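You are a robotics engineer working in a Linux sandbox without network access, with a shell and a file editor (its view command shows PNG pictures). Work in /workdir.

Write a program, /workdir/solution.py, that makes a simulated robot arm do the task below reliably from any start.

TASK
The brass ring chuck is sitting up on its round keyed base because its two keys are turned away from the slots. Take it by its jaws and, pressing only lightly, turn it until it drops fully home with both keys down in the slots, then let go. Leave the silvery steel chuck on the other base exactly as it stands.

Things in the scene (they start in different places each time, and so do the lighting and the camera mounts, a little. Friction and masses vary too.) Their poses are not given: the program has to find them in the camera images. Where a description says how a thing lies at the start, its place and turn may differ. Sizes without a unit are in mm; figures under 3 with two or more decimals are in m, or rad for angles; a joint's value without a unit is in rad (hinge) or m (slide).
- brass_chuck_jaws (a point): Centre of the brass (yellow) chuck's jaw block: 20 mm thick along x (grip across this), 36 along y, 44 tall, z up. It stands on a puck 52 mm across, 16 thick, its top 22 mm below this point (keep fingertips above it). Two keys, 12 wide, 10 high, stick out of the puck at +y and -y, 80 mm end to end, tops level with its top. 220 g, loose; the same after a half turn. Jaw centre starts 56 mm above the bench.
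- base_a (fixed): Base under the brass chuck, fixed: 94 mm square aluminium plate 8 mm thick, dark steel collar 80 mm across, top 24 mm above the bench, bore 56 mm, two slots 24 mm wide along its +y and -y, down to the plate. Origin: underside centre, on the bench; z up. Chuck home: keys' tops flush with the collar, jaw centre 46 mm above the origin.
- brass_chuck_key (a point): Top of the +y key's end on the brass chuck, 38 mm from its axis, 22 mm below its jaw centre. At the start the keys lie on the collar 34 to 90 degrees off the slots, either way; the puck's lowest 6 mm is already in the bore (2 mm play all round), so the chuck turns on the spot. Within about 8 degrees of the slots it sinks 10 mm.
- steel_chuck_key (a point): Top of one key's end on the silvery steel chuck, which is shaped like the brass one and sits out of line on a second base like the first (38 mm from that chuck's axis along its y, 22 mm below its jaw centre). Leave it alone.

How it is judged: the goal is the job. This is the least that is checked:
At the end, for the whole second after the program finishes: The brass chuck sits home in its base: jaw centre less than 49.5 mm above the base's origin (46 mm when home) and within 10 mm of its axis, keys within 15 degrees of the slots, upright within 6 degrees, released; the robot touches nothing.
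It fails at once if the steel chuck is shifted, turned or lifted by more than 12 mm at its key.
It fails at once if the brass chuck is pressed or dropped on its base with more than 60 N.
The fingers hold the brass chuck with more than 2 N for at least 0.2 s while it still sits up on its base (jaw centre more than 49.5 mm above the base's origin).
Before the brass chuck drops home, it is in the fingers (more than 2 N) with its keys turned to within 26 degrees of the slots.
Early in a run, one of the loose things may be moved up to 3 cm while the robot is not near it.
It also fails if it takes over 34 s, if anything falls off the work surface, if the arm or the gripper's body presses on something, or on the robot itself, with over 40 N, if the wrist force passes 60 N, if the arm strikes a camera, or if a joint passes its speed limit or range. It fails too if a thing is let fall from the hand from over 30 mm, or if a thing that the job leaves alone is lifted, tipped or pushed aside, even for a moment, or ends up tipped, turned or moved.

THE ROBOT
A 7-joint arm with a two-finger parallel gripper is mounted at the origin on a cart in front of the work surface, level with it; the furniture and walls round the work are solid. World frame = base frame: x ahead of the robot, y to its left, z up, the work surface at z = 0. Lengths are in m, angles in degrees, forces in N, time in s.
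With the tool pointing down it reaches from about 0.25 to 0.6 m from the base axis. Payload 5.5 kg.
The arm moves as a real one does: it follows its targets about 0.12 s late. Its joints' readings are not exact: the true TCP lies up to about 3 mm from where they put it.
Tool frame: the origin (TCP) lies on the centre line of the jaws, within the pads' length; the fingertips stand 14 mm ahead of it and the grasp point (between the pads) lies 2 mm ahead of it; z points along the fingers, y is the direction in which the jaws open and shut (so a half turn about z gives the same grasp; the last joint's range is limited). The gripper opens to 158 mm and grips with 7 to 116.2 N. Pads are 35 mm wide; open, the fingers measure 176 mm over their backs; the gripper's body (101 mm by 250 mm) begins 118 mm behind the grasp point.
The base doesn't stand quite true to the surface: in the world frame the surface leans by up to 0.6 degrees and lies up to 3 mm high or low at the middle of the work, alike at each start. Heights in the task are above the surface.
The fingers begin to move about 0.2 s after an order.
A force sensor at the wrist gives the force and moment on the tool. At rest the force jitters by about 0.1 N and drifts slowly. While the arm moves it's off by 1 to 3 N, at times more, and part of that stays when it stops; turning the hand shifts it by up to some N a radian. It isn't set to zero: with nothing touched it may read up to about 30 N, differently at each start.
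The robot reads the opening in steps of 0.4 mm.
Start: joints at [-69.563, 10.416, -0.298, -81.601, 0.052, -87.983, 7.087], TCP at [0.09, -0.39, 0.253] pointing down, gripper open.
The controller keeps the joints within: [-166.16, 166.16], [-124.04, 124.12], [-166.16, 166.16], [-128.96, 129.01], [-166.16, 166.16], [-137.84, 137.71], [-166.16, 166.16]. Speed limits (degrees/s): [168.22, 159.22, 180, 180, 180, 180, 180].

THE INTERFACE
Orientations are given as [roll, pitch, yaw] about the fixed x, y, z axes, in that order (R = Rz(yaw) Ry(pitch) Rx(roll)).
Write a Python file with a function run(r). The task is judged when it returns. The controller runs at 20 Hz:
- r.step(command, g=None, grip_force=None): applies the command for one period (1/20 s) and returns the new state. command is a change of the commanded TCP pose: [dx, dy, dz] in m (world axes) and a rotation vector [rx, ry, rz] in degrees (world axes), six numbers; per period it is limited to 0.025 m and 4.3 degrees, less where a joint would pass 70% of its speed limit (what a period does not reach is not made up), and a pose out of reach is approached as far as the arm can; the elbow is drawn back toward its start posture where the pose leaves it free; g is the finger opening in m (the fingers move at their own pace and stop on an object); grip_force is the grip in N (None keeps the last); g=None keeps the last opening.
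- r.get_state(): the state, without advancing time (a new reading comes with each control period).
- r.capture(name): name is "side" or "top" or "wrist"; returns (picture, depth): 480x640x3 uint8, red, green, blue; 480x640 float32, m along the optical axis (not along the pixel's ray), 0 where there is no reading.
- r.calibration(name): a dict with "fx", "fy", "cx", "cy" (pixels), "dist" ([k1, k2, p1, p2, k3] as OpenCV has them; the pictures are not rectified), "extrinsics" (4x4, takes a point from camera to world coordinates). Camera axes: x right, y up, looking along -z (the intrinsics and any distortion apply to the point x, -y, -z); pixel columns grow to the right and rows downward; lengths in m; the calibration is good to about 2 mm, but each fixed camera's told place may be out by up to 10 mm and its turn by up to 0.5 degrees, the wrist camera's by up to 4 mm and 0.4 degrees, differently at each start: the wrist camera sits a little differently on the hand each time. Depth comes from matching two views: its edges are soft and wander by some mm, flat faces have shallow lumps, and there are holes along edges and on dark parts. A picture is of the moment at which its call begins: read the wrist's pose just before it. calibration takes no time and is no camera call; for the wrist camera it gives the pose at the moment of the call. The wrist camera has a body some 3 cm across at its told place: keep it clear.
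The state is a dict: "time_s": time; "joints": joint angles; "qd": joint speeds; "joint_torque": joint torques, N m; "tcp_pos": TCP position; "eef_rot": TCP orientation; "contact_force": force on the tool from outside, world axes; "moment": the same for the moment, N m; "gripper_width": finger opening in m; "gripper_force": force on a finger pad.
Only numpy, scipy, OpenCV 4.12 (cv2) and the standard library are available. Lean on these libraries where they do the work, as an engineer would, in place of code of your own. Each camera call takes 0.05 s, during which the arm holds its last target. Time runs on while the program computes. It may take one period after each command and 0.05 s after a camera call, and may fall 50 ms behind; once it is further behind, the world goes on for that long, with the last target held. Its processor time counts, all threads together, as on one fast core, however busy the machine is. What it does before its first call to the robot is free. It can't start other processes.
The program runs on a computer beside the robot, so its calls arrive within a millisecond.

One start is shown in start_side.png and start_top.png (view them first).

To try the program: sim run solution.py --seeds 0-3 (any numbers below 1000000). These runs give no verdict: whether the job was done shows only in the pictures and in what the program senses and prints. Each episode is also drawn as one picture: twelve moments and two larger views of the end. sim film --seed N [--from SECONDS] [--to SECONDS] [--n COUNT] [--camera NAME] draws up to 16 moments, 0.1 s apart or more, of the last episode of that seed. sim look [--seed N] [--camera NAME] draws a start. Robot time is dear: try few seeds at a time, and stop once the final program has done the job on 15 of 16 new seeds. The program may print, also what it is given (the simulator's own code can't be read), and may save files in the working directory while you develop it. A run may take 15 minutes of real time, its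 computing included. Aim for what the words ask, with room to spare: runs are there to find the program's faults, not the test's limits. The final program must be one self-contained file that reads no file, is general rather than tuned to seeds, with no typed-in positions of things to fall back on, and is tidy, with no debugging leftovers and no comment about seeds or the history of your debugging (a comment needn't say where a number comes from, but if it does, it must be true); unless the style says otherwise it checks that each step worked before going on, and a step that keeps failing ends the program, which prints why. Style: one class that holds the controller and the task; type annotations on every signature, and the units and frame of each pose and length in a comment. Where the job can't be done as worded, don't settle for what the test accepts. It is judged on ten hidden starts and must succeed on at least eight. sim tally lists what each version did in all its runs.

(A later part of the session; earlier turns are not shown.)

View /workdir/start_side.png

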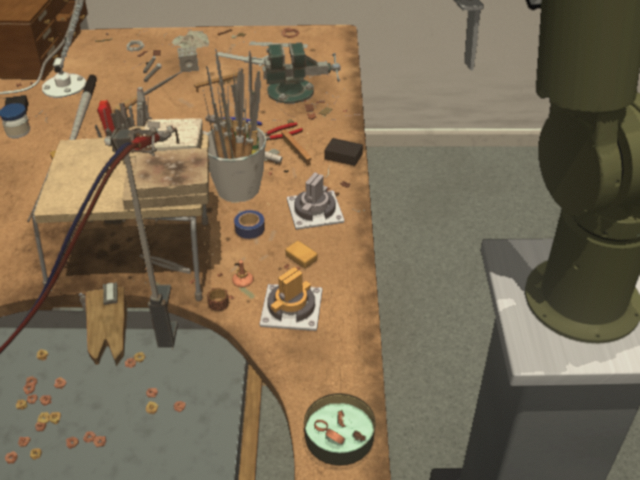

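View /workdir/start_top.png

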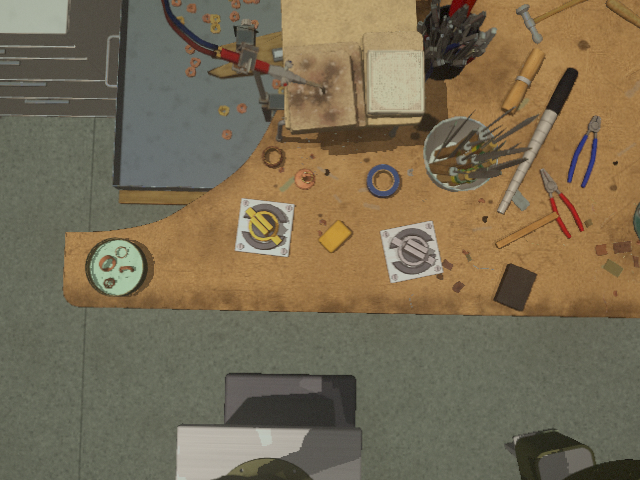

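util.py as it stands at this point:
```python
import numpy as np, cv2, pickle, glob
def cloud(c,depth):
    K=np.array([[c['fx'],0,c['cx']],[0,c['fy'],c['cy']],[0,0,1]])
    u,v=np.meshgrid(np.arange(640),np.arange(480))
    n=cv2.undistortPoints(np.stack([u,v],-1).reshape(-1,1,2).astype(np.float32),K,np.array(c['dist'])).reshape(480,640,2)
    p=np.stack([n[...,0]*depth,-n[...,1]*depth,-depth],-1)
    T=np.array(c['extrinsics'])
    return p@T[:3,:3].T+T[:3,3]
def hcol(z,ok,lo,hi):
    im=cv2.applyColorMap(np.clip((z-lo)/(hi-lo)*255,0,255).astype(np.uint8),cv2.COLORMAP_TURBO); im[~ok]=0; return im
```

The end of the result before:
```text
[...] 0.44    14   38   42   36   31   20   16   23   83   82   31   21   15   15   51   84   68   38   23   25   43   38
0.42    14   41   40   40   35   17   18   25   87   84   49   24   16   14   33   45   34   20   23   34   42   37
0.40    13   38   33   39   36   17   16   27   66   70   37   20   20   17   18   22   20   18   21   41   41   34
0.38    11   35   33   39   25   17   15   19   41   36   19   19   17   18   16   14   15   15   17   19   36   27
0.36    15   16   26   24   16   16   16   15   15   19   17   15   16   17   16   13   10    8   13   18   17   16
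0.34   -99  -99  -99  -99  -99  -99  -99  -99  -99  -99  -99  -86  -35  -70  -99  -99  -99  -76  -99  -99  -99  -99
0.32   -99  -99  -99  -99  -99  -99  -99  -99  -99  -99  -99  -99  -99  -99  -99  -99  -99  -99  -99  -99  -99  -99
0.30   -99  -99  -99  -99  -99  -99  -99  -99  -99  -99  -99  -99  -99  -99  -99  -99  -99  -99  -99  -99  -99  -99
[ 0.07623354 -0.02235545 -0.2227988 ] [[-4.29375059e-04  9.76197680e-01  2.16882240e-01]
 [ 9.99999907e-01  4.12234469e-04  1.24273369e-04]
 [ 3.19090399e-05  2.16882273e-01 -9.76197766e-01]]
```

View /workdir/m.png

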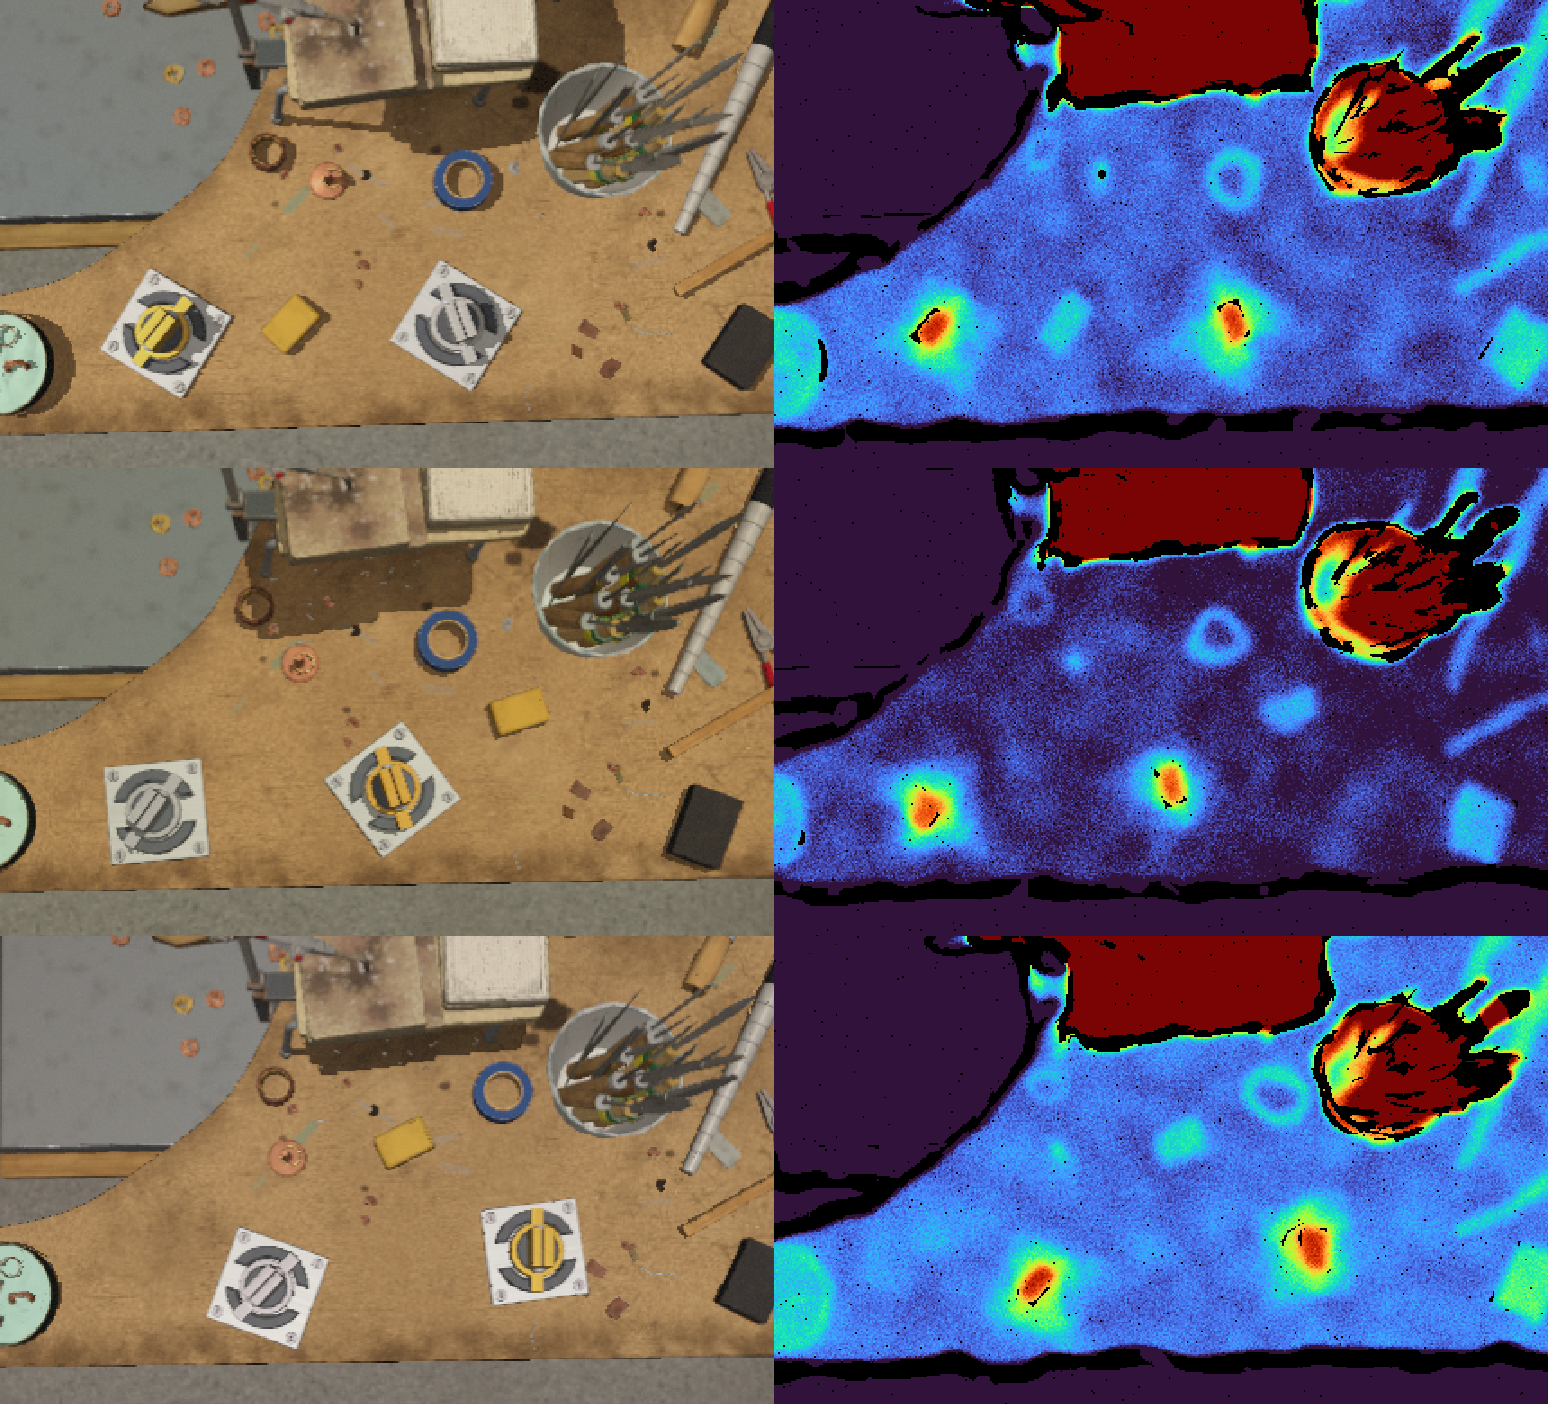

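```bash
cd /workdir; cat > grab2.py <<'E'
import numpy as np, pickle, time, cv2
from scipy import ndimage
from scipy.spatial.transform import Rotation as R
def cloud(c,depth):
    K=np.array([[c['fx'],0,c['cx']],[0,c['fy'],c['cy']],[0,0,1]])
    u,v=np.meshgrid(np.arange(640),np.arange(480))
    n=cv2.undistortPoints(np.stack([u,v],-1).reshape(-1,1,2).astype(np.float32),K,np.array(c['dist'])).reshape(480,640,2)
    p=np.stack([n[...,0]*depth,-n[...,1]*depth,-depth],-1)
    T=np.array(c['extrinsics'])
    return p@T[:3,:3].T+T[:3,3]
def coarse(c,im,de):
    P=cloud(c,de); rad=np.hypot(P[...,0],P[...,1]); ok=(de>0)&(rad>.25)&(rad<.68)
    z0=np.median(P[...,2][ok&(abs(P[...,2])<.025)]); h=P[...,2]-z0
    lab,n=ndimage.label(ok&(h>.05)); out=[]
    for i,s in enumerate(ndimage.find_objects(lab)):
        m=lab[s]==i+1
        if not 80<m.sum()<1500 or h[s][m].max()>.105: continue
        col=np.median(im[s][m],0); out.append(((min(col[:2])-col[2])/col.max(),P[s][m].mean(0),m.sum()))
    print(z0,out)
    return max(out,key=lambda a:a[0])[1]
def move(r,p,yaw,T,log):
    s=r.get_state(); dp=np.array(p)-s['tcp_pos']
    dy=(yaw-s['eef_rot'][2])
    tilt=(R.from_euler('xyz',[180,0,s['eef_rot'][2]],degrees=True)*R.from_euler('xyz',s['eef_rot'],degrees=True).inv()).as_rotvec(degrees=True)
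    T=max(T,abs(dy)*1.57/80); n=int(T*20)+1
    for w in np.diff(.5-.5*np.cos(np.linspace(0,np.pi,n+1))): log.append(r.step(np.r_[dp,tilt+[0,0,dy]]*w))
    for i in range(8): log.append(r.step(np.zeros(6)))
    s=log[-1]; print(round(s['time_s'],2),(s['tcp_pos']-p)*1000,s['eef_rot'],yaw,s['joints'],s['contact_force'])
def run(r):
    np.set_printoptions(precision=3,suppress=True,linewidth=200)
    d={'w':[],'log':[]}
    c=r.calibration('top'); d['top']=(c,)+tuple(r.capture('top'))
    p=coarse(*d['top']); az=np.degrees(np.arctan2(p[1],p[0])); d['p']=p
    move(r,[p[0],p[1],.25],az-60,2,d['log'])
    for yaw in (az-60,az+60):
        move(r,[p[0],p[1],.13],yaw,.9,d['log'])
        c=r.calibration('wrist'); d['w'].append((c,)+tuple(r.capture('wrist'))+(r.get_state(),))
    pickle.dump(d,open(f'data/h_{time.time():.3f}.pkl','wb'))
E
sim run grab2.py --seeds 2-4;sim run grab2.py --seeds 6
python3 -c "
from util import *
rows=[]
for f in sorted(glob.glob('data/h_*')):
    d=pickle.load(open(f,'rb'));row=[]
    for c,im,de,st in d['w']:
        P=cloud(c,de); s=np.s_[140:340,245:445]
        row+=[im[s][...,::-1],hcol(P[...,2],de>0,-0.01,0.09)[s]]
    rows.append(cv2.resize(np.hstack(row),None,fx=2,fy=2,interpolation=2))
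cv2.imwrite('m.png',np.vstack(rows))"
```

View /workdir/m.png

```text
seed 2: ran (8.05 s)
  peaks (forces smoothed over 0.04 s; joint_speed as a share of its limit): {'wrist_N': 1.83, 'joint_speed': 0.42}
  printed:
    0.001990035374156429 [(np.float64(0.0427807486631016), array([ 0.452, -0.171,  0.067]), np.int64(233)), (np.float64(0.48756218905472637), array([0.454, 0.108, 0.069]), np.int64(245))]
    2.5 [ 0.224 -1.075  1.09 ] [-179.957   -0.17   -46.652] -46.57438378454517 [ -4.472  13.66   32.367 -78.094  -7.414 -90.215  73.769] [-0.09  -1.003 -8.048]
    3.85 [-0.318  0.601 -0.65 ] [179.949   0.111 -46.499] -46.57438378454517 [  6.454  19.597  17.717 -91.044  -6.128 -70.413  71.773] [-0.097 -0.837 -7.215]
    6.7 [ 0.14   0.284 -0.228] [179.88    0.046  73.436] 73.42561621545484 [  6.758  19.493  17.437 -91.149  -6.219 -70.236 -48.081] [-3.182  0.48  -7.924]
seed 3: ran (8.05 s)
  peaks (forces smoothed over 0.04 s; joint_speed as a share of its limit): {'wrist_N': 1.42, 'joint_speed': 0.41}
  printed:
    0.0058774896484501404 [(np.float64(0.41836734693877553), array([ 0.455, -0.25 ,  0.07 ]), np.int64(331)), (np.float64(0.0), array([0.427, 0.008, 0.071]), np.int64(248))]
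    2.5 [-0.244 -0.859  0.82 ] [-179.958   -0.109  -88.804] -88.72442552487331 [-32.523  25.422  16.052 -60.594  -6.93  -94.746  70.263] [ 2.682 -0.72  -0.152]
    3.85 [-0.261  0.761 -0.585] [179.928   0.08  -88.647] -88.72442552487331 [-29.094  28.779   9.295 -76.938  -4.575 -74.745  68.93 ] [ 2.319 -0.401  0.024]
    6.7 [ 0.659 -0.114  0.023] [179.934  -0.021  31.287] 31.27557447512669 [-35.679  26.74   19.023 -80.12   -8.78  -74.521 -47.501] [-0.207 -0.364  0.644]
seed 4: ran (8.05 s)
  peaks (forces smoothed over 0.04 s; joint_speed as a share of its limit): {'wrist_N': 1.53, 'joint_speed': 0.42}
  printed:
    -0.009637604302927372 [(np.float64(0.0), array([ 0.474, -0.265,  0.055]), np.int64(326)), (np.float64(0.5378787878787878), array([ 0.466, -0.024,  0.054]), np.int64(312))]
    2.5 [-0.001 -1.025  0.877] [-179.962   -0.133  -63.085] -63.00380446978683 [-14.414  15.008  24.103 -75.868  -6.186 -90.301  72.   ] [-5.555 -1.271 -1.801]
    3.85 [-0.267  0.656 -0.508] [179.952   0.088 -62.928] -63.00380446978683 [ -6.297  20.422  12.893 -89.768  -4.672 -70.42   70.314] [-5.64  -1.    -1.692]
    6.7 [ 0.357  0.192 -0.179] [179.902   0.018  57.008] 56.99619553021317 [ -8.573  19.696  15.947 -90.809  -5.728 -70.224 -48.586] [ 1.211  0.667 -1.799]
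seed 2 drawn, picture: /workdir/pics/film_6_2.png
seed 3 drawn, picture: /workdir/pics/film_6_3.png
seed 4 drawn, picture: /workdir/pics/film_6_4.png
3 run
seed 6: ran (8.05 s)
  peaks (forces smoothed over 0.04 s; joint_speed as a share of its limit): {'wrist_N': 1.55, 'joint_speed': 0.42}
  printed:
    0.0023331065510994176 [(np.float64(-0.0213903743315508), array([ 0.49 , -0.22 ,  0.065]), np.int64(267)), (np.float64(0.4664804469273743), array([ 0.44 , -0.076,  0.068]), np.int64(378))]
    2.5 [-0.077 -1.037  0.718] [-179.973   -0.122  -69.873] -69.78771692663318 [-19.04   12.553  20.457 -78.979  -4.463 -89.173  70.899] [-3.362  7.426  0.748]
    3.85 [-0.255  0.71  -0.386] [179.961   0.079 -69.709] -69.78771692663318 [-11.282  18.116  10.431 -93.118  -3.39  -69.145  69.563] [-3.653  7.479  0.513]
    6.7 [ 0.473  0.137 -0.151] [179.911   0.013  50.225] 50.21228307336681 [-13.582  17.414  13.421 -94.06   -4.339 -68.968 -49.425] [-9.848  1.379  0.446]
seed 6 drawn, picture: /workdir/pics/film_7_6.png
1 run
```

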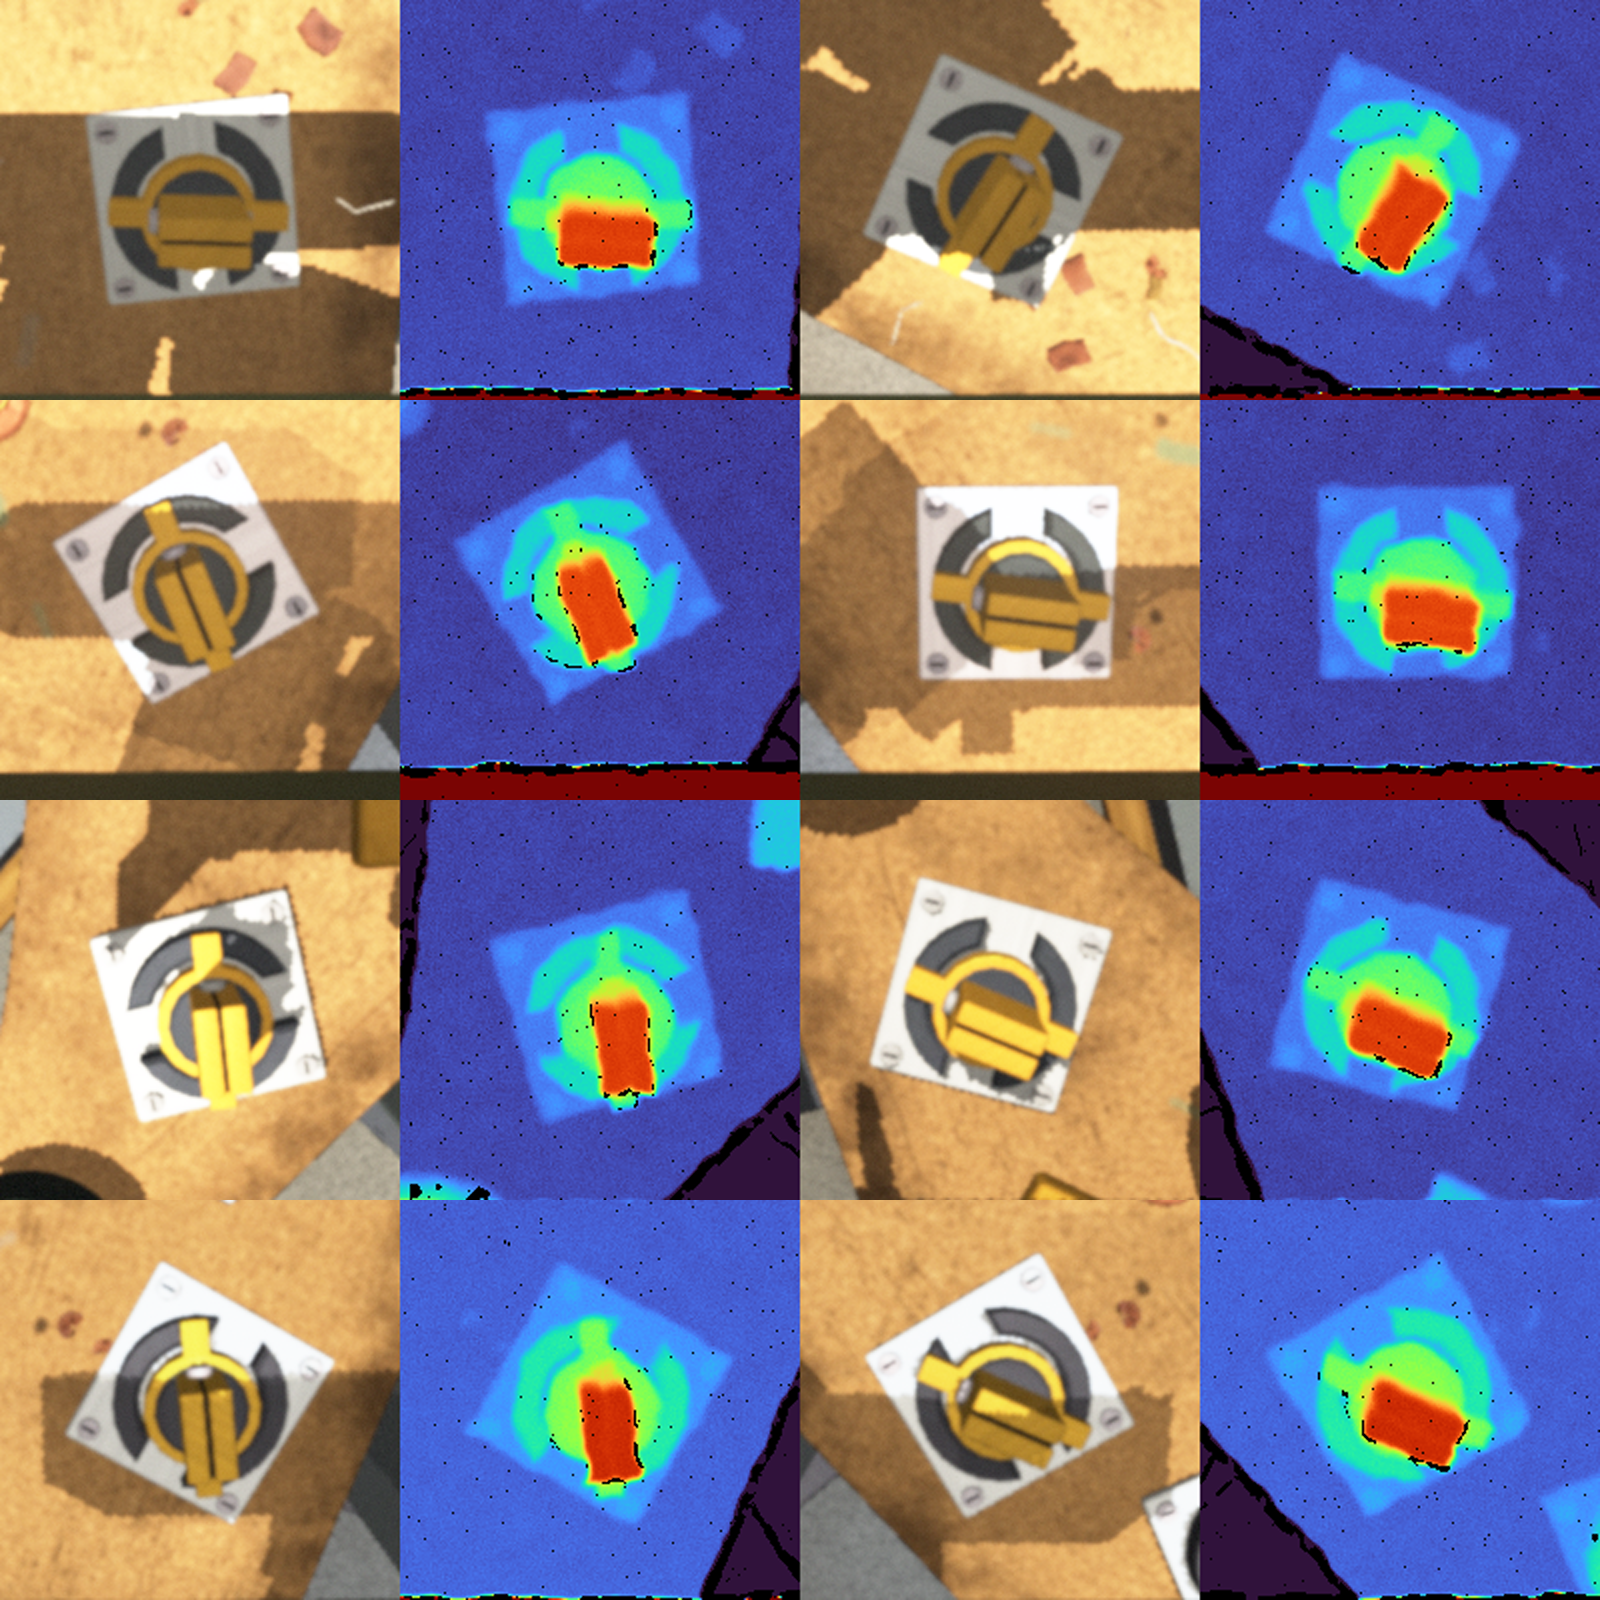

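```bash
cd /workdir; cat > fit.py <<'E'
from util import *
from scipy.optimize import least_squares
import time
np.set_printoptions(precision=2,suppress=True,linewidth=200)
def loc(p,xy,a):
    c,s=np.cos(a),np.sin(a); d=p[:,:2]-xy
    return abs(d@[c,s]),abs(d@[-s,c]),np.hypot(*d.T)
def sdf(q,p):
    mx=lambda *a:np.maximum.reduce(a)
    z=p[:,2]-q[2]; u,v,r=loc(p,q[:2],q[3])
    plate=mx(u-.047,v-.047,z-.008); collar=mx(r-.04,.028-r,.012-v,z-.024)
    zc=p[:,2]-q[6]; u,v,r=loc(p,q[4:6],q[7])
    puck=mx(r-.026,abs(zc+.03)-.008); keys=mx(u-.04,v-.006,abs(zc+.027)-.005); jaw=mx(u-.018,v-.01,abs(zc)-.022)
    return np.minimum.reduce([z,plate,collar,puck,keys,jaw])
def fit(P,g):
    P=P[(np.hypot(*(P[:,:2]-g[:2]).T)<.09)&(abs(P[:,2]-.04)<.06)]
    t=P[(P[:,2]>.055)&(np.hypot(*(P[:,:2]-g[:2]).T)<.055)]; top=np.percentile(t[:,2],70); t=t[t[:,2]>top-.004]
    c=t[:,:2].mean(0); e=np.linalg.eigh(np.cov(t[:,:2].T))[1][:,1]; ka=np.arctan2(e[1],e[0])
    p=P[np.hypot(*(P[:,:2]-c).T)<.066][::3]
    qs=[np.r_[c,top-.078,a,c,top-.022,ka] for a in np.radians(np.arange(0,180,6))]
    cs=[np.minimum(abs(sdf(q,p)),.004).mean() for q in qs]
    s=least_squares(sdf,qs[np.argmin(cs)],args=(p,),loss='soft_l1',f_scale=.001,x_scale=[1,1,1,30,1,1,1,30],max_nfev=30,ftol=1e-5)
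    q2=s.x.copy();q2[3]+=np.pi/2
    return s.x,np.mean(abs(s.fun)),np.mean(abs(s.fun)>.003),np.mean(abs(sdf(q2,p))>.003),s.nfev
if __name__=='__main__':
  rows=[]
  for f in sorted(glob.glob('data/h_*')):
    d=pickle.load(open(f,'rb'));row=[]
    for c,im,de,st in d['w']:
        P=cloud(c,de)[de>0];t=time.time();q,e,o,o2,n=fit(P,d['p'])
        print(q[:3]*1e3,(q[4:7]-q[:3])*1e3,np.degrees(q[[3,7]])%180,'res %.2f out %.3f alt %.3f n %d t %.2f'%(e*1e3,o,o2,n,time.time()-t),d['p']*1e3)
        big=cv2.resize(im[...,::-1],None,fx=4,fy=4,interpolation=2)
        def draw(xy,a,z,pts):
            pts=np.array(pts);R=np.array([[np.cos(a),-np.sin(a)],[np.sin(a),np.cos(a)]]);W=np.c_[pts@R.T+xy,np.full(len(pts),z)]
            T=c['extrinsics'];C=(W-T[:3,3])@T[:3,:3]*[1,-1,-1];K=np.array([[c['fx'],0,c['cx']],[0,c['fy'],c['cy']],[0,0,1]])
            uv=cv2.projectPoints(C,np.zeros(3),np.zeros(3),K,c['dist'])[0]
            cv2.polylines(big,[np.int32((uv+.5)*4)],True,(255,0,0),1)
        rect=lambda a,b:[[a,b],[-a,b],[-a,-b],[a,-b]];circ=lambda r:r*np.c_[np.cos(np.linspace(0,6.28,60)),np.sin(np.linspace(0,6.28,60))]
        draw(q[:2],q[3],q[2]+.008,rect(.047,.047));draw(q[:2],q[3],q[2]+.024,rect(.04,.012));draw(q[:2],q[3],q[2]+.024,circ(.04))
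        draw(q[4:6],q[7],q[6]+.022,rect(.018,.01));draw(q[4:6],q[7],q[6]-.022,rect(.04,.006))
        row.append(big[160*4:320*4,265*4:425*4])
    rows.append(np.vstack(row))
  cv2.imwrite('m.png',cv2.resize(np.hstack(rows),None,fx=.75,fy=.75,interpolation=3))
  for s in d['log'][55::2]: print(round(s['time_s'],2),s['tcp_pos']*1e3,s['eef_rot'],s['contact_force'],s['moment'])
E
python3 fit.py
```

View /workdir/m.png

```text
[ 457.73 -243.48   -2.51] [ 0.04 -0.05 55.83] [ 97.13 179.15] res 0.92 out 0.028 alt 0.057 n 9 t 0.04 [ 455.47 -249.61   69.9 ]
[ 456.43 -244.55   -2.43] [-0.19 -0.21 55.96] [ 97.28 179.98] res 0.91 out 0.025 alt 0.054 n 7 t 0.03 [ 455.47 -249.61   69.9 ]
[473.96 -25.7   -3.58] [ 0.19 -0.87 55.63] [ 57.36 138.37] res 0.93 out 0.029 alt 0.064 n 9 t 0.04 [465.8  -24.44  54.23]
[473.75 -26.49  -3.51] [ 0.06  0.29 55.55] [ 57.14 138.91] res 0.90 out 0.030 alt 0.060 n 11 t 0.04 [465.8  -24.44  54.23]
[444.35 112.66  -2.51] [-0.02 -0.55 55.98] [ 58.44 141.08] res 0.91 out 0.029 alt 0.061 n 9 t 0.04 [454.48 108.49  68.64]
[448.09 106.56  -2.47] [-0.42 -0.03 56.03] [ 57.95 139.6 ] res 0.87 out 0.025 alt 0.056 n 10 t 0.04 [454.48 108.49  68.64]
[439.95 -71.82   1.35] [ 0.01 -0.63 55.9 ] [ 81.15 116.39] res 0.92 out 0.024 alt 0.079 n 11 t 0.04 [439.65 -75.84  67.81]
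[440.73 -74.89   1.45] [ 0.28 -0.16 55.64] [ 80.17 116.48] res 0.88 out 0.024 alt 0.072 n 9 t 0.04 [439.65 -75.84  67.81]
2.85 [440.3  -76.2  232.46] [-179.92   -0.07  -69.81] [-3.92  7.55  1.78] [ 0.25  0.13 -0.22]
2.95 [440.32 -76.06 216.71] [-179.93   -0.06  -69.79] [-4.34  7.34  0.57] [ 0.22  0.12 -0.22]
3.05 [440.31 -75.88 198.12] [-179.94   -0.03  -69.78] [-3.44  8.04  1.59] [ 0.23  0.12 -0.21]
3.15 [440.2  -75.66 178.57] [-179.97    0.    -69.76] [-3.55  9.15  1.28] [ 0.22  0.12 -0.19]
3.25 [439.98 -75.42 160.16] [179.98   0.05 -69.74] [-3.96  7.76  0.6 ] [ 0.23  0.13 -0.21]
3.35 [439.69 -75.24 144.9 ] [179.93   0.09 -69.72] [-3.22  8.16  0.46] [ 0.22  0.1  -0.2 ]
3.45 [439.4  -75.05 134.5 ] [179.88   0.13 -69.71] [-3.6   7.68  0.12] [ 0.23  0.11 -0.23]
3.55 [439.39 -74.98 130.12] [179.88   0.13 -69.7 ] [-3.41  6.98 -0.38] [ 0.23  0.14 -0.21]
3.65 [439.38 -75.07 129.54] [179.93   0.1  -69.7 ] [-3.35  7.25  0.55] [ 0.24  0.1  -0.21]
3.75 [439.03 -75.12 129.51] [179.92   0.09 -69.71] [-3.64  7.22  0.65] [ 0.23  0.14 -0.22]
3.85 [439.4  -75.13 129.61] [179.96   0.08 -69.71] [-3.65  7.48  0.51] [ 0.22  0.12 -0.21]
4.0 [439.59 -75.01 129.43] [179.96   0.09 -69.65] [-3.59  7.68  0.74] [ 0.24  0.1  -0.22]
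4.1 [439.72 -75.06 129.45] [179.97   0.09 -69.11] [-3.59  7.32  0.7 ] [ 0.23  0.12 -0.23]
4.2 [439.78 -75.09 129.45] [179.97   0.08 -67.69] [-3.15  7.76  0.79] [ 0.22  0.13 -0.24]
4.3 [439.8  -75.05 129.44] [179.98   0.08 -65.32] [-4.1   7.84  1.22] [ 0.22  0.13 -0.24]
4.4 [439.95 -74.77 129.41] [179.99   0.1  -62.01] [-3.95  8.38  0.69] [ 0.22  0.14 -0.24]
4.5 [440.5  -74.27 129.37] [-179.96    0.13  -57.8 ] [-4.34  7.24  0.83] [ 0.23  0.13 -0.24]
4.6 [440.69 -74.3  129.39] [-179.95    0.12  -52.76] [-5.36  7.09  1.23] [ 0.22  0.17 -0.28]
4.7 [440.65 -74.36 129.43] [-179.94    0.11  -47.  ] [-5.84  7.52  1.48] [ 0.2   0.18 -0.3 ]
4.8 [440.61 -74.4  129.48] [-179.94    0.1   -40.59] [-5.43  7.6   1.24] [ 0.23  0.2  -0.31]
4.9 [440.54 -74.46 129.51] [-179.95    0.09  -33.66] [-6.43  8.03  0.32] [ 0.2   0.22 -0.33]
5.0 [440.58 -74.51 129.54] [-179.94    0.07  -26.32] [-6.66  7.35  0.93] [ 0.19  0.25 -0.34]
5.1 [440.6  -74.56 129.57] [-179.94    0.05  -18.69] [-6.9   6.01  0.56] [ 0.18  0.24 -0.34]
5.2 [440.6  -74.62 129.61] [-179.94    0.04  -10.91] [-8.76  6.15  0.57] [ 0.17  0.27 -0.36]
5.3 [440.62 -74.68 129.64] [-179.95    0.02   -3.12] [-8.64  6.16  0.23] [ 0.15  0.27 -0.39]
5.4 [440.62 -74.74 129.68] [-179.95    0.      4.57] [-8.52  4.77  0.64] [ 0.13  0.27 -0.37]
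5.5 [440.64 -74.79 129.71] [-179.96   -0.01   12.01] [-8.89  4.63  1.65] [ 0.08  0.31 -0.37]
5.6 [440.64 -74.85 129.74] [-179.97   -0.03   19.08] [-9.82  4.01  1.18] [ 0.11  0.27 -0.36]
5.7 [440.66 -74.9  129.77] [-179.99   -0.04   25.65] [-10.3    4.21   1.16] [ 0.08  0.29 -0.36]
5.8 [440.66 -74.95 129.8 ] [-180.     -0.05   31.62] [-10.53   2.86   0.97] [ 0.05  0.29 -0.36]
5.9 [440.67 -74.99 129.82] [179.99  -0.05  36.88] [-9.75  2.93  0.68] [ 0.06  0.28 -0.34]
6.0 [440.7  -75.01 129.83] [179.98  -0.06  41.36] [-9.97  2.42  0.56] [ 0.05  0.28 -0.35]
6.1 [440.56 -75.31 129.85] [179.96  -0.04  44.95] [-10.38   1.72   1.35] [ 0.02  0.27 -0.34]
6.2 [440.01 -75.91 129.89] [179.93   0.02  47.61] [-10.18   1.77   1.18] [ 0.02  0.27 -0.32]
6.3 [439.86 -75.95 129.98] [179.92   0.03  49.28] [-9.86  1.73  0.88] [ 0.04  0.28 -0.32]
6.4 [439.93 -75.91 129.97] [179.92   0.02  49.99] [-10.15   1.5    0.76] [ 0.04  0.28 -0.33]
6.5 [439.97 -75.82 129.88] [179.92   0.02  50.17] [-10.02   1.35   0.49] [ 0.02  0.29 -0.34]
6.6 [440.04 -75.72 129.84] [179.92   0.02  50.22] [-9.87  1.52  0.67] [ 0.05  0.29 -0.33]
6.7 [440.13 -75.71 129.85] [179.91   0.01  50.22] [-9.85  1.38  0.45] [ 0.03  0.29 -0.33]
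```

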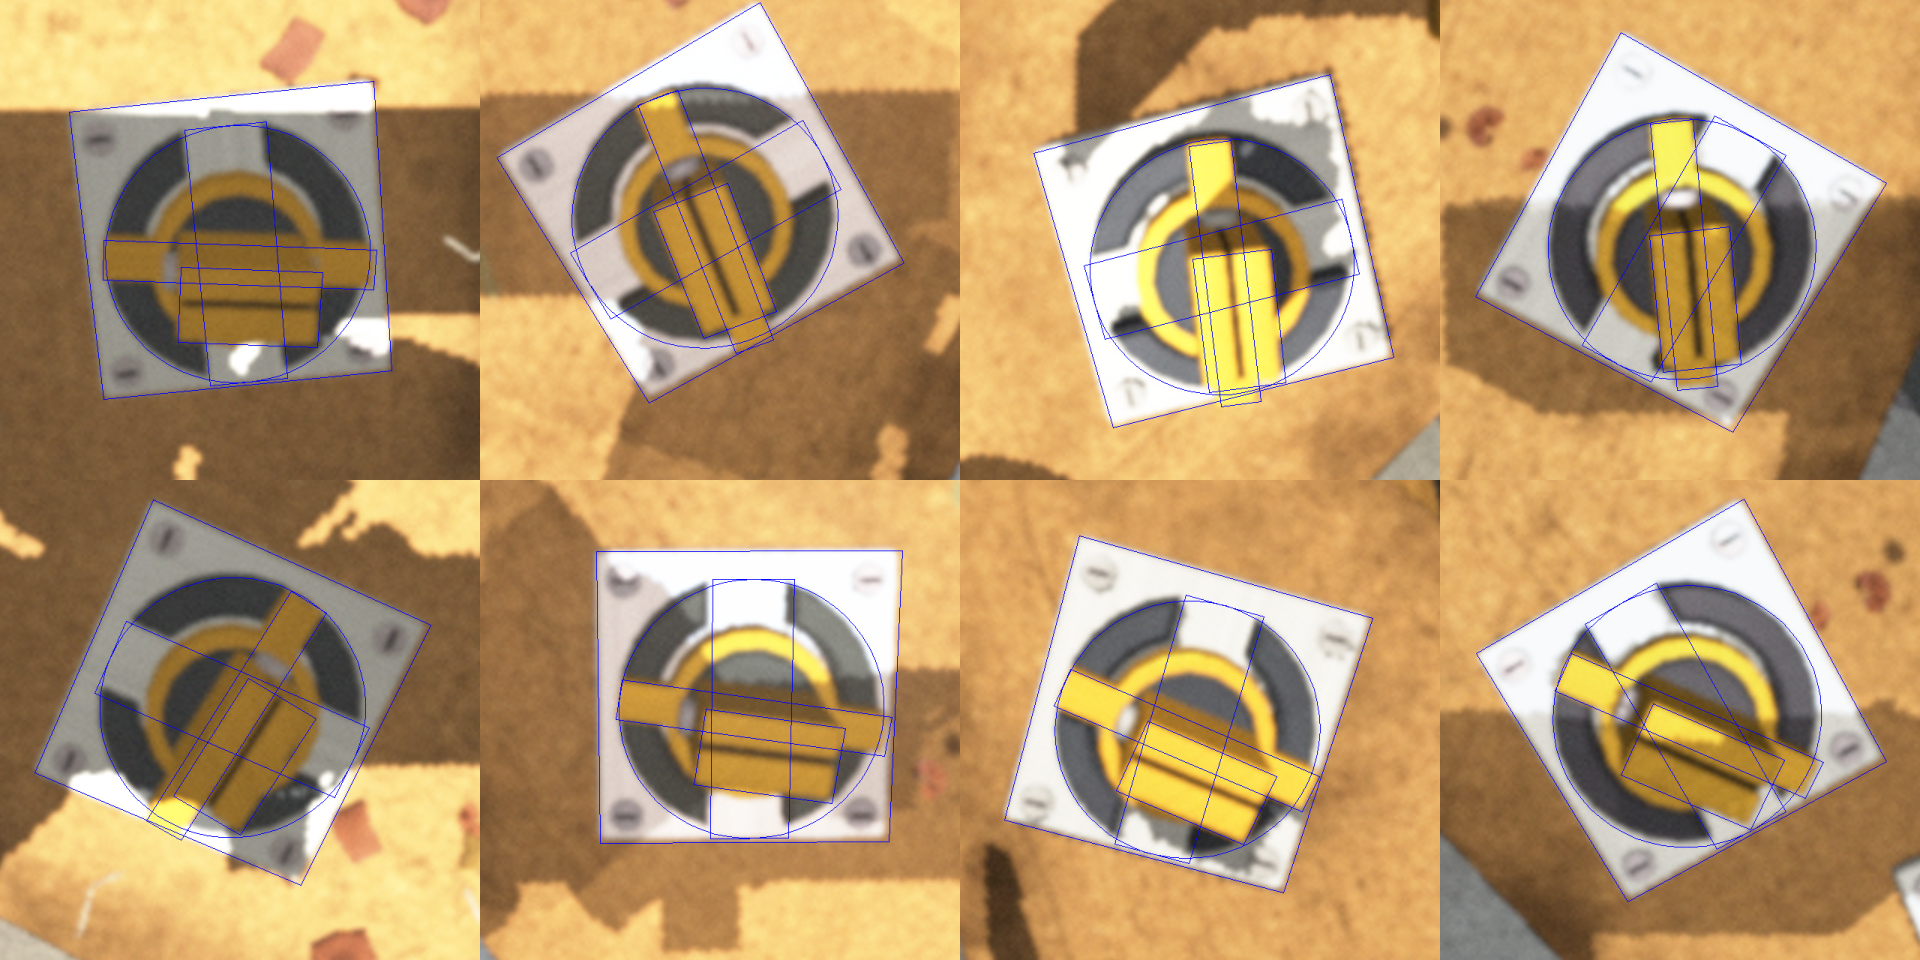

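```bash
cd /workdir; python3 -c "
from util import *
ims=[]
for f in sorted(glob.glob('data/h_*'))[:2]:
    d=pickle.load(open(f,'rb'));row=[]
    for v in [d['top']]+d['w']:
        P=cloud(v[0],v[2])[v[2]>0]
        H=np.full((250,330),-1.);i=((.8-P[:,0])/.002).astype(int);j=((.2-P[:,1])/.002).astype(int);k=(i>=0)&(i<250)&(j>=0)&(j<330)
        np.maximum.at(H,(i[k],j[k]),P[k,2]);im=hcol(H,H>-1,0,.25);im[H>.165]=(255,255,255);im[H>.185]=(255,0,255)
        for p in [d['p'],(.474,-.265),(.49,-.22)]: cv2.circle(im,(int((.2-p[1])/.002),int((.8-p[0])/.002)),67,(0,0,255),1)
        row.append(im)
    ims.append(np.hstack(row))
cv2.imwrite('m.png',cv2.resize(np.vstack(ims),None,fx=1.8,fy=1.8,interpolation=0))"
```

View /workdir/m.png

View /workdir/pics/film_6_3.png

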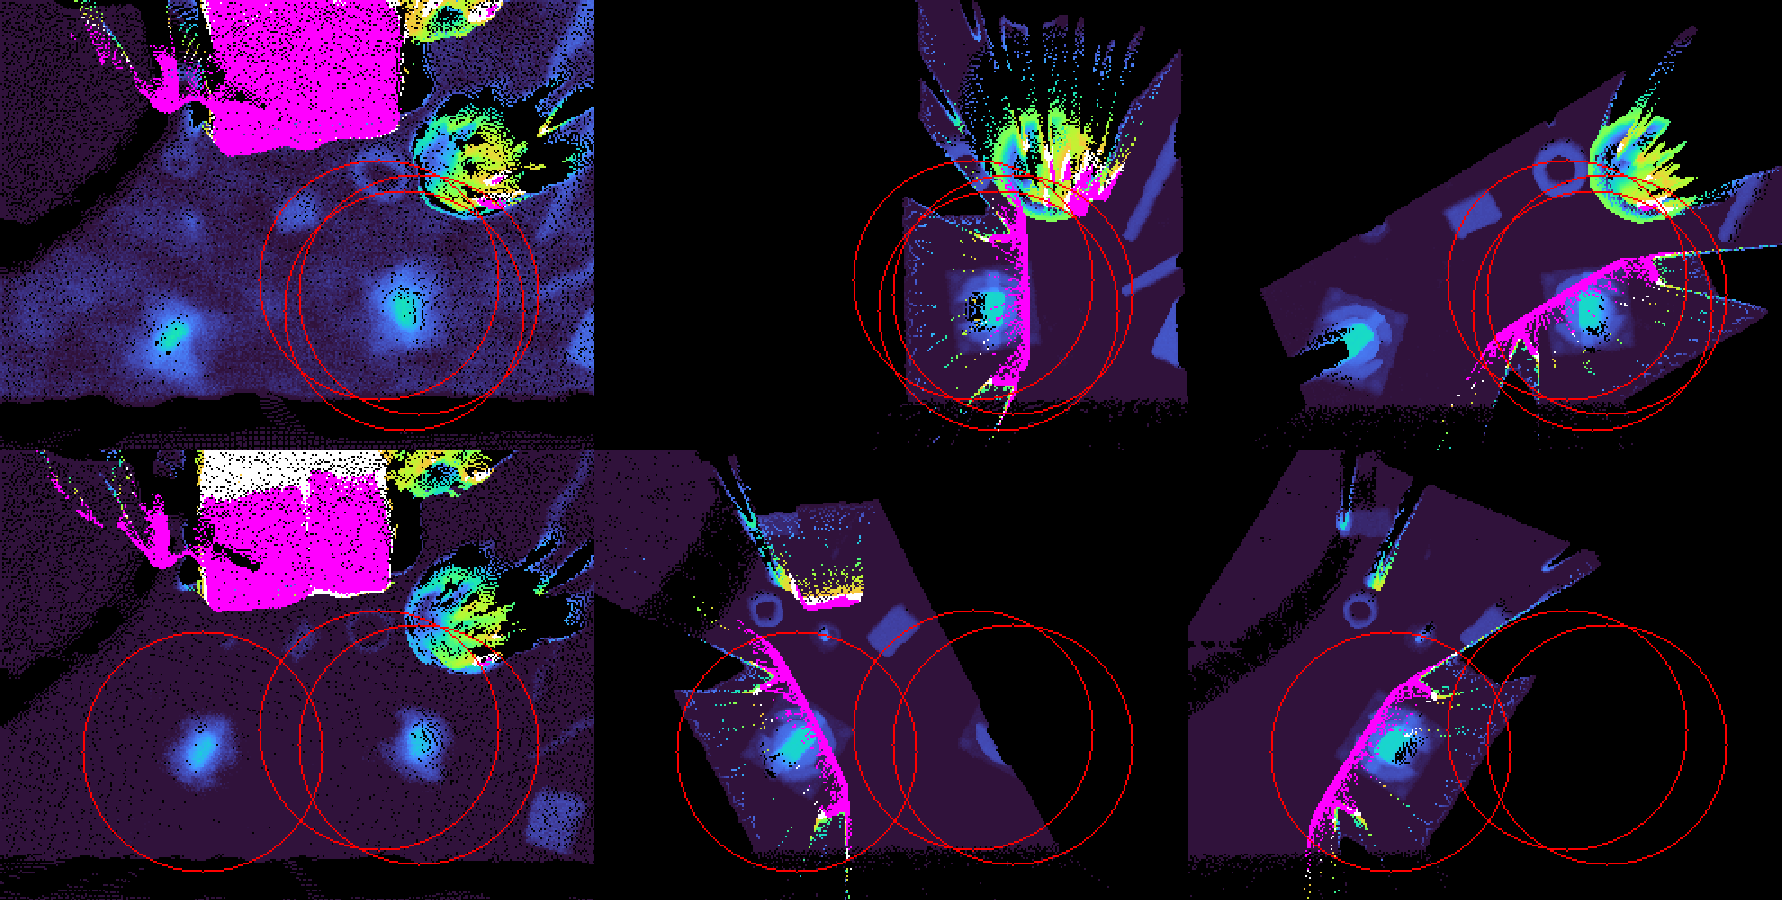

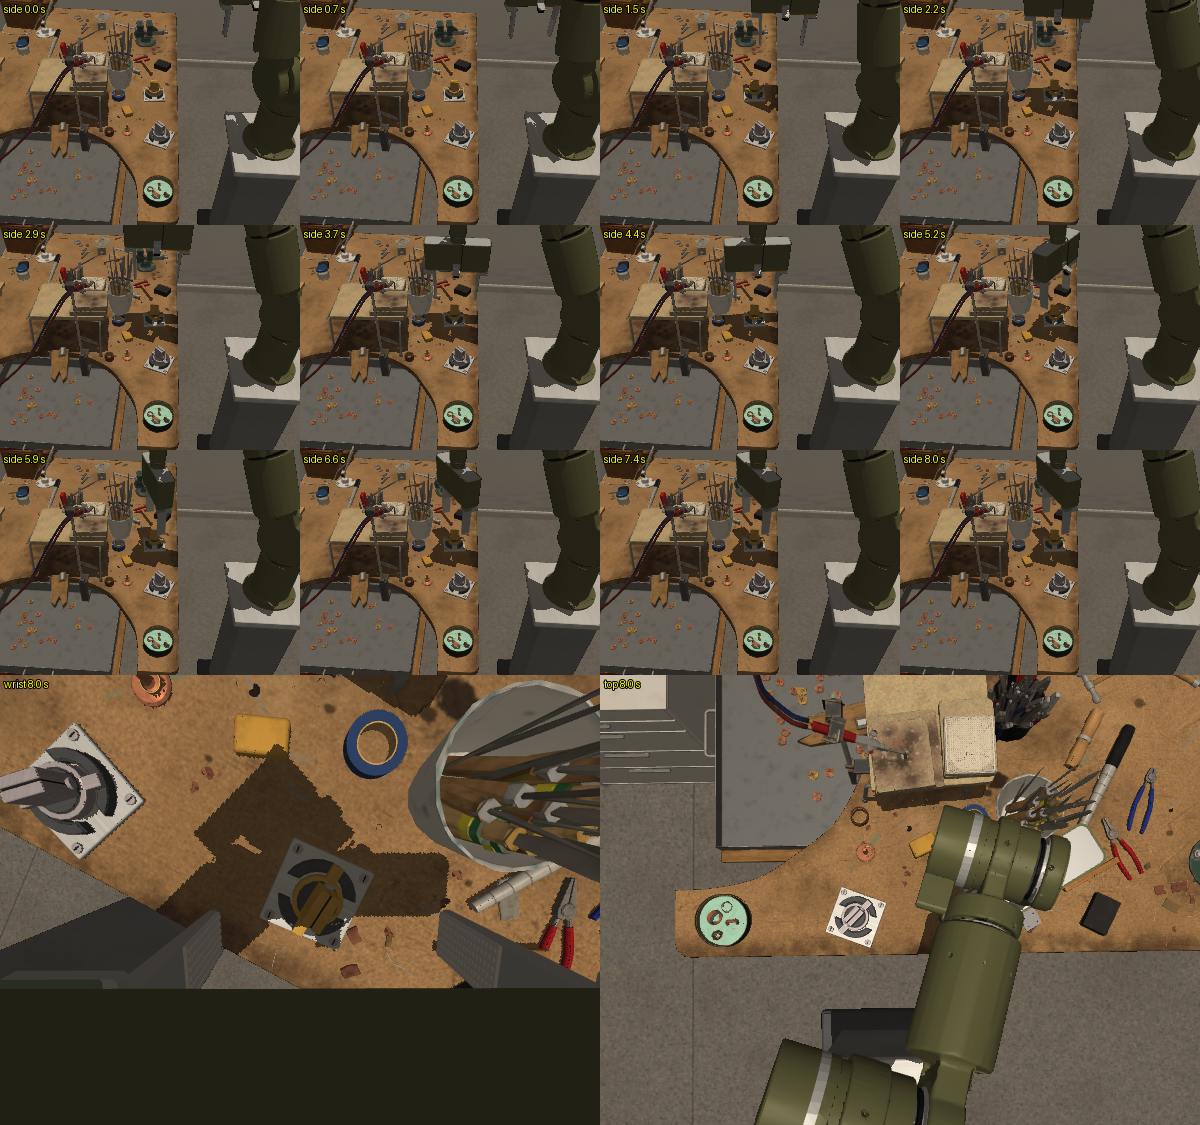

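```bash
cd /workdir; for s in $(seq 7 42); do echo -n "$s "; sim look --seed $s --camera top; done > looks.txt; python3 -c "
import cv2,numpy as np
a=[]
for l in open('looks.txt'):
    w=l.split();im=cv2.imread(w[-1])[90:310,170:540].copy();cv2.putText(im,w[0],(5,25),0,.8,(255,255,255),2);a.append(im)
cv2.imwrite('m.png',np.vstack([np.hstack(a[i:i+4]) for i in range(0,36,4)]))"
```

View /workdir/m.png

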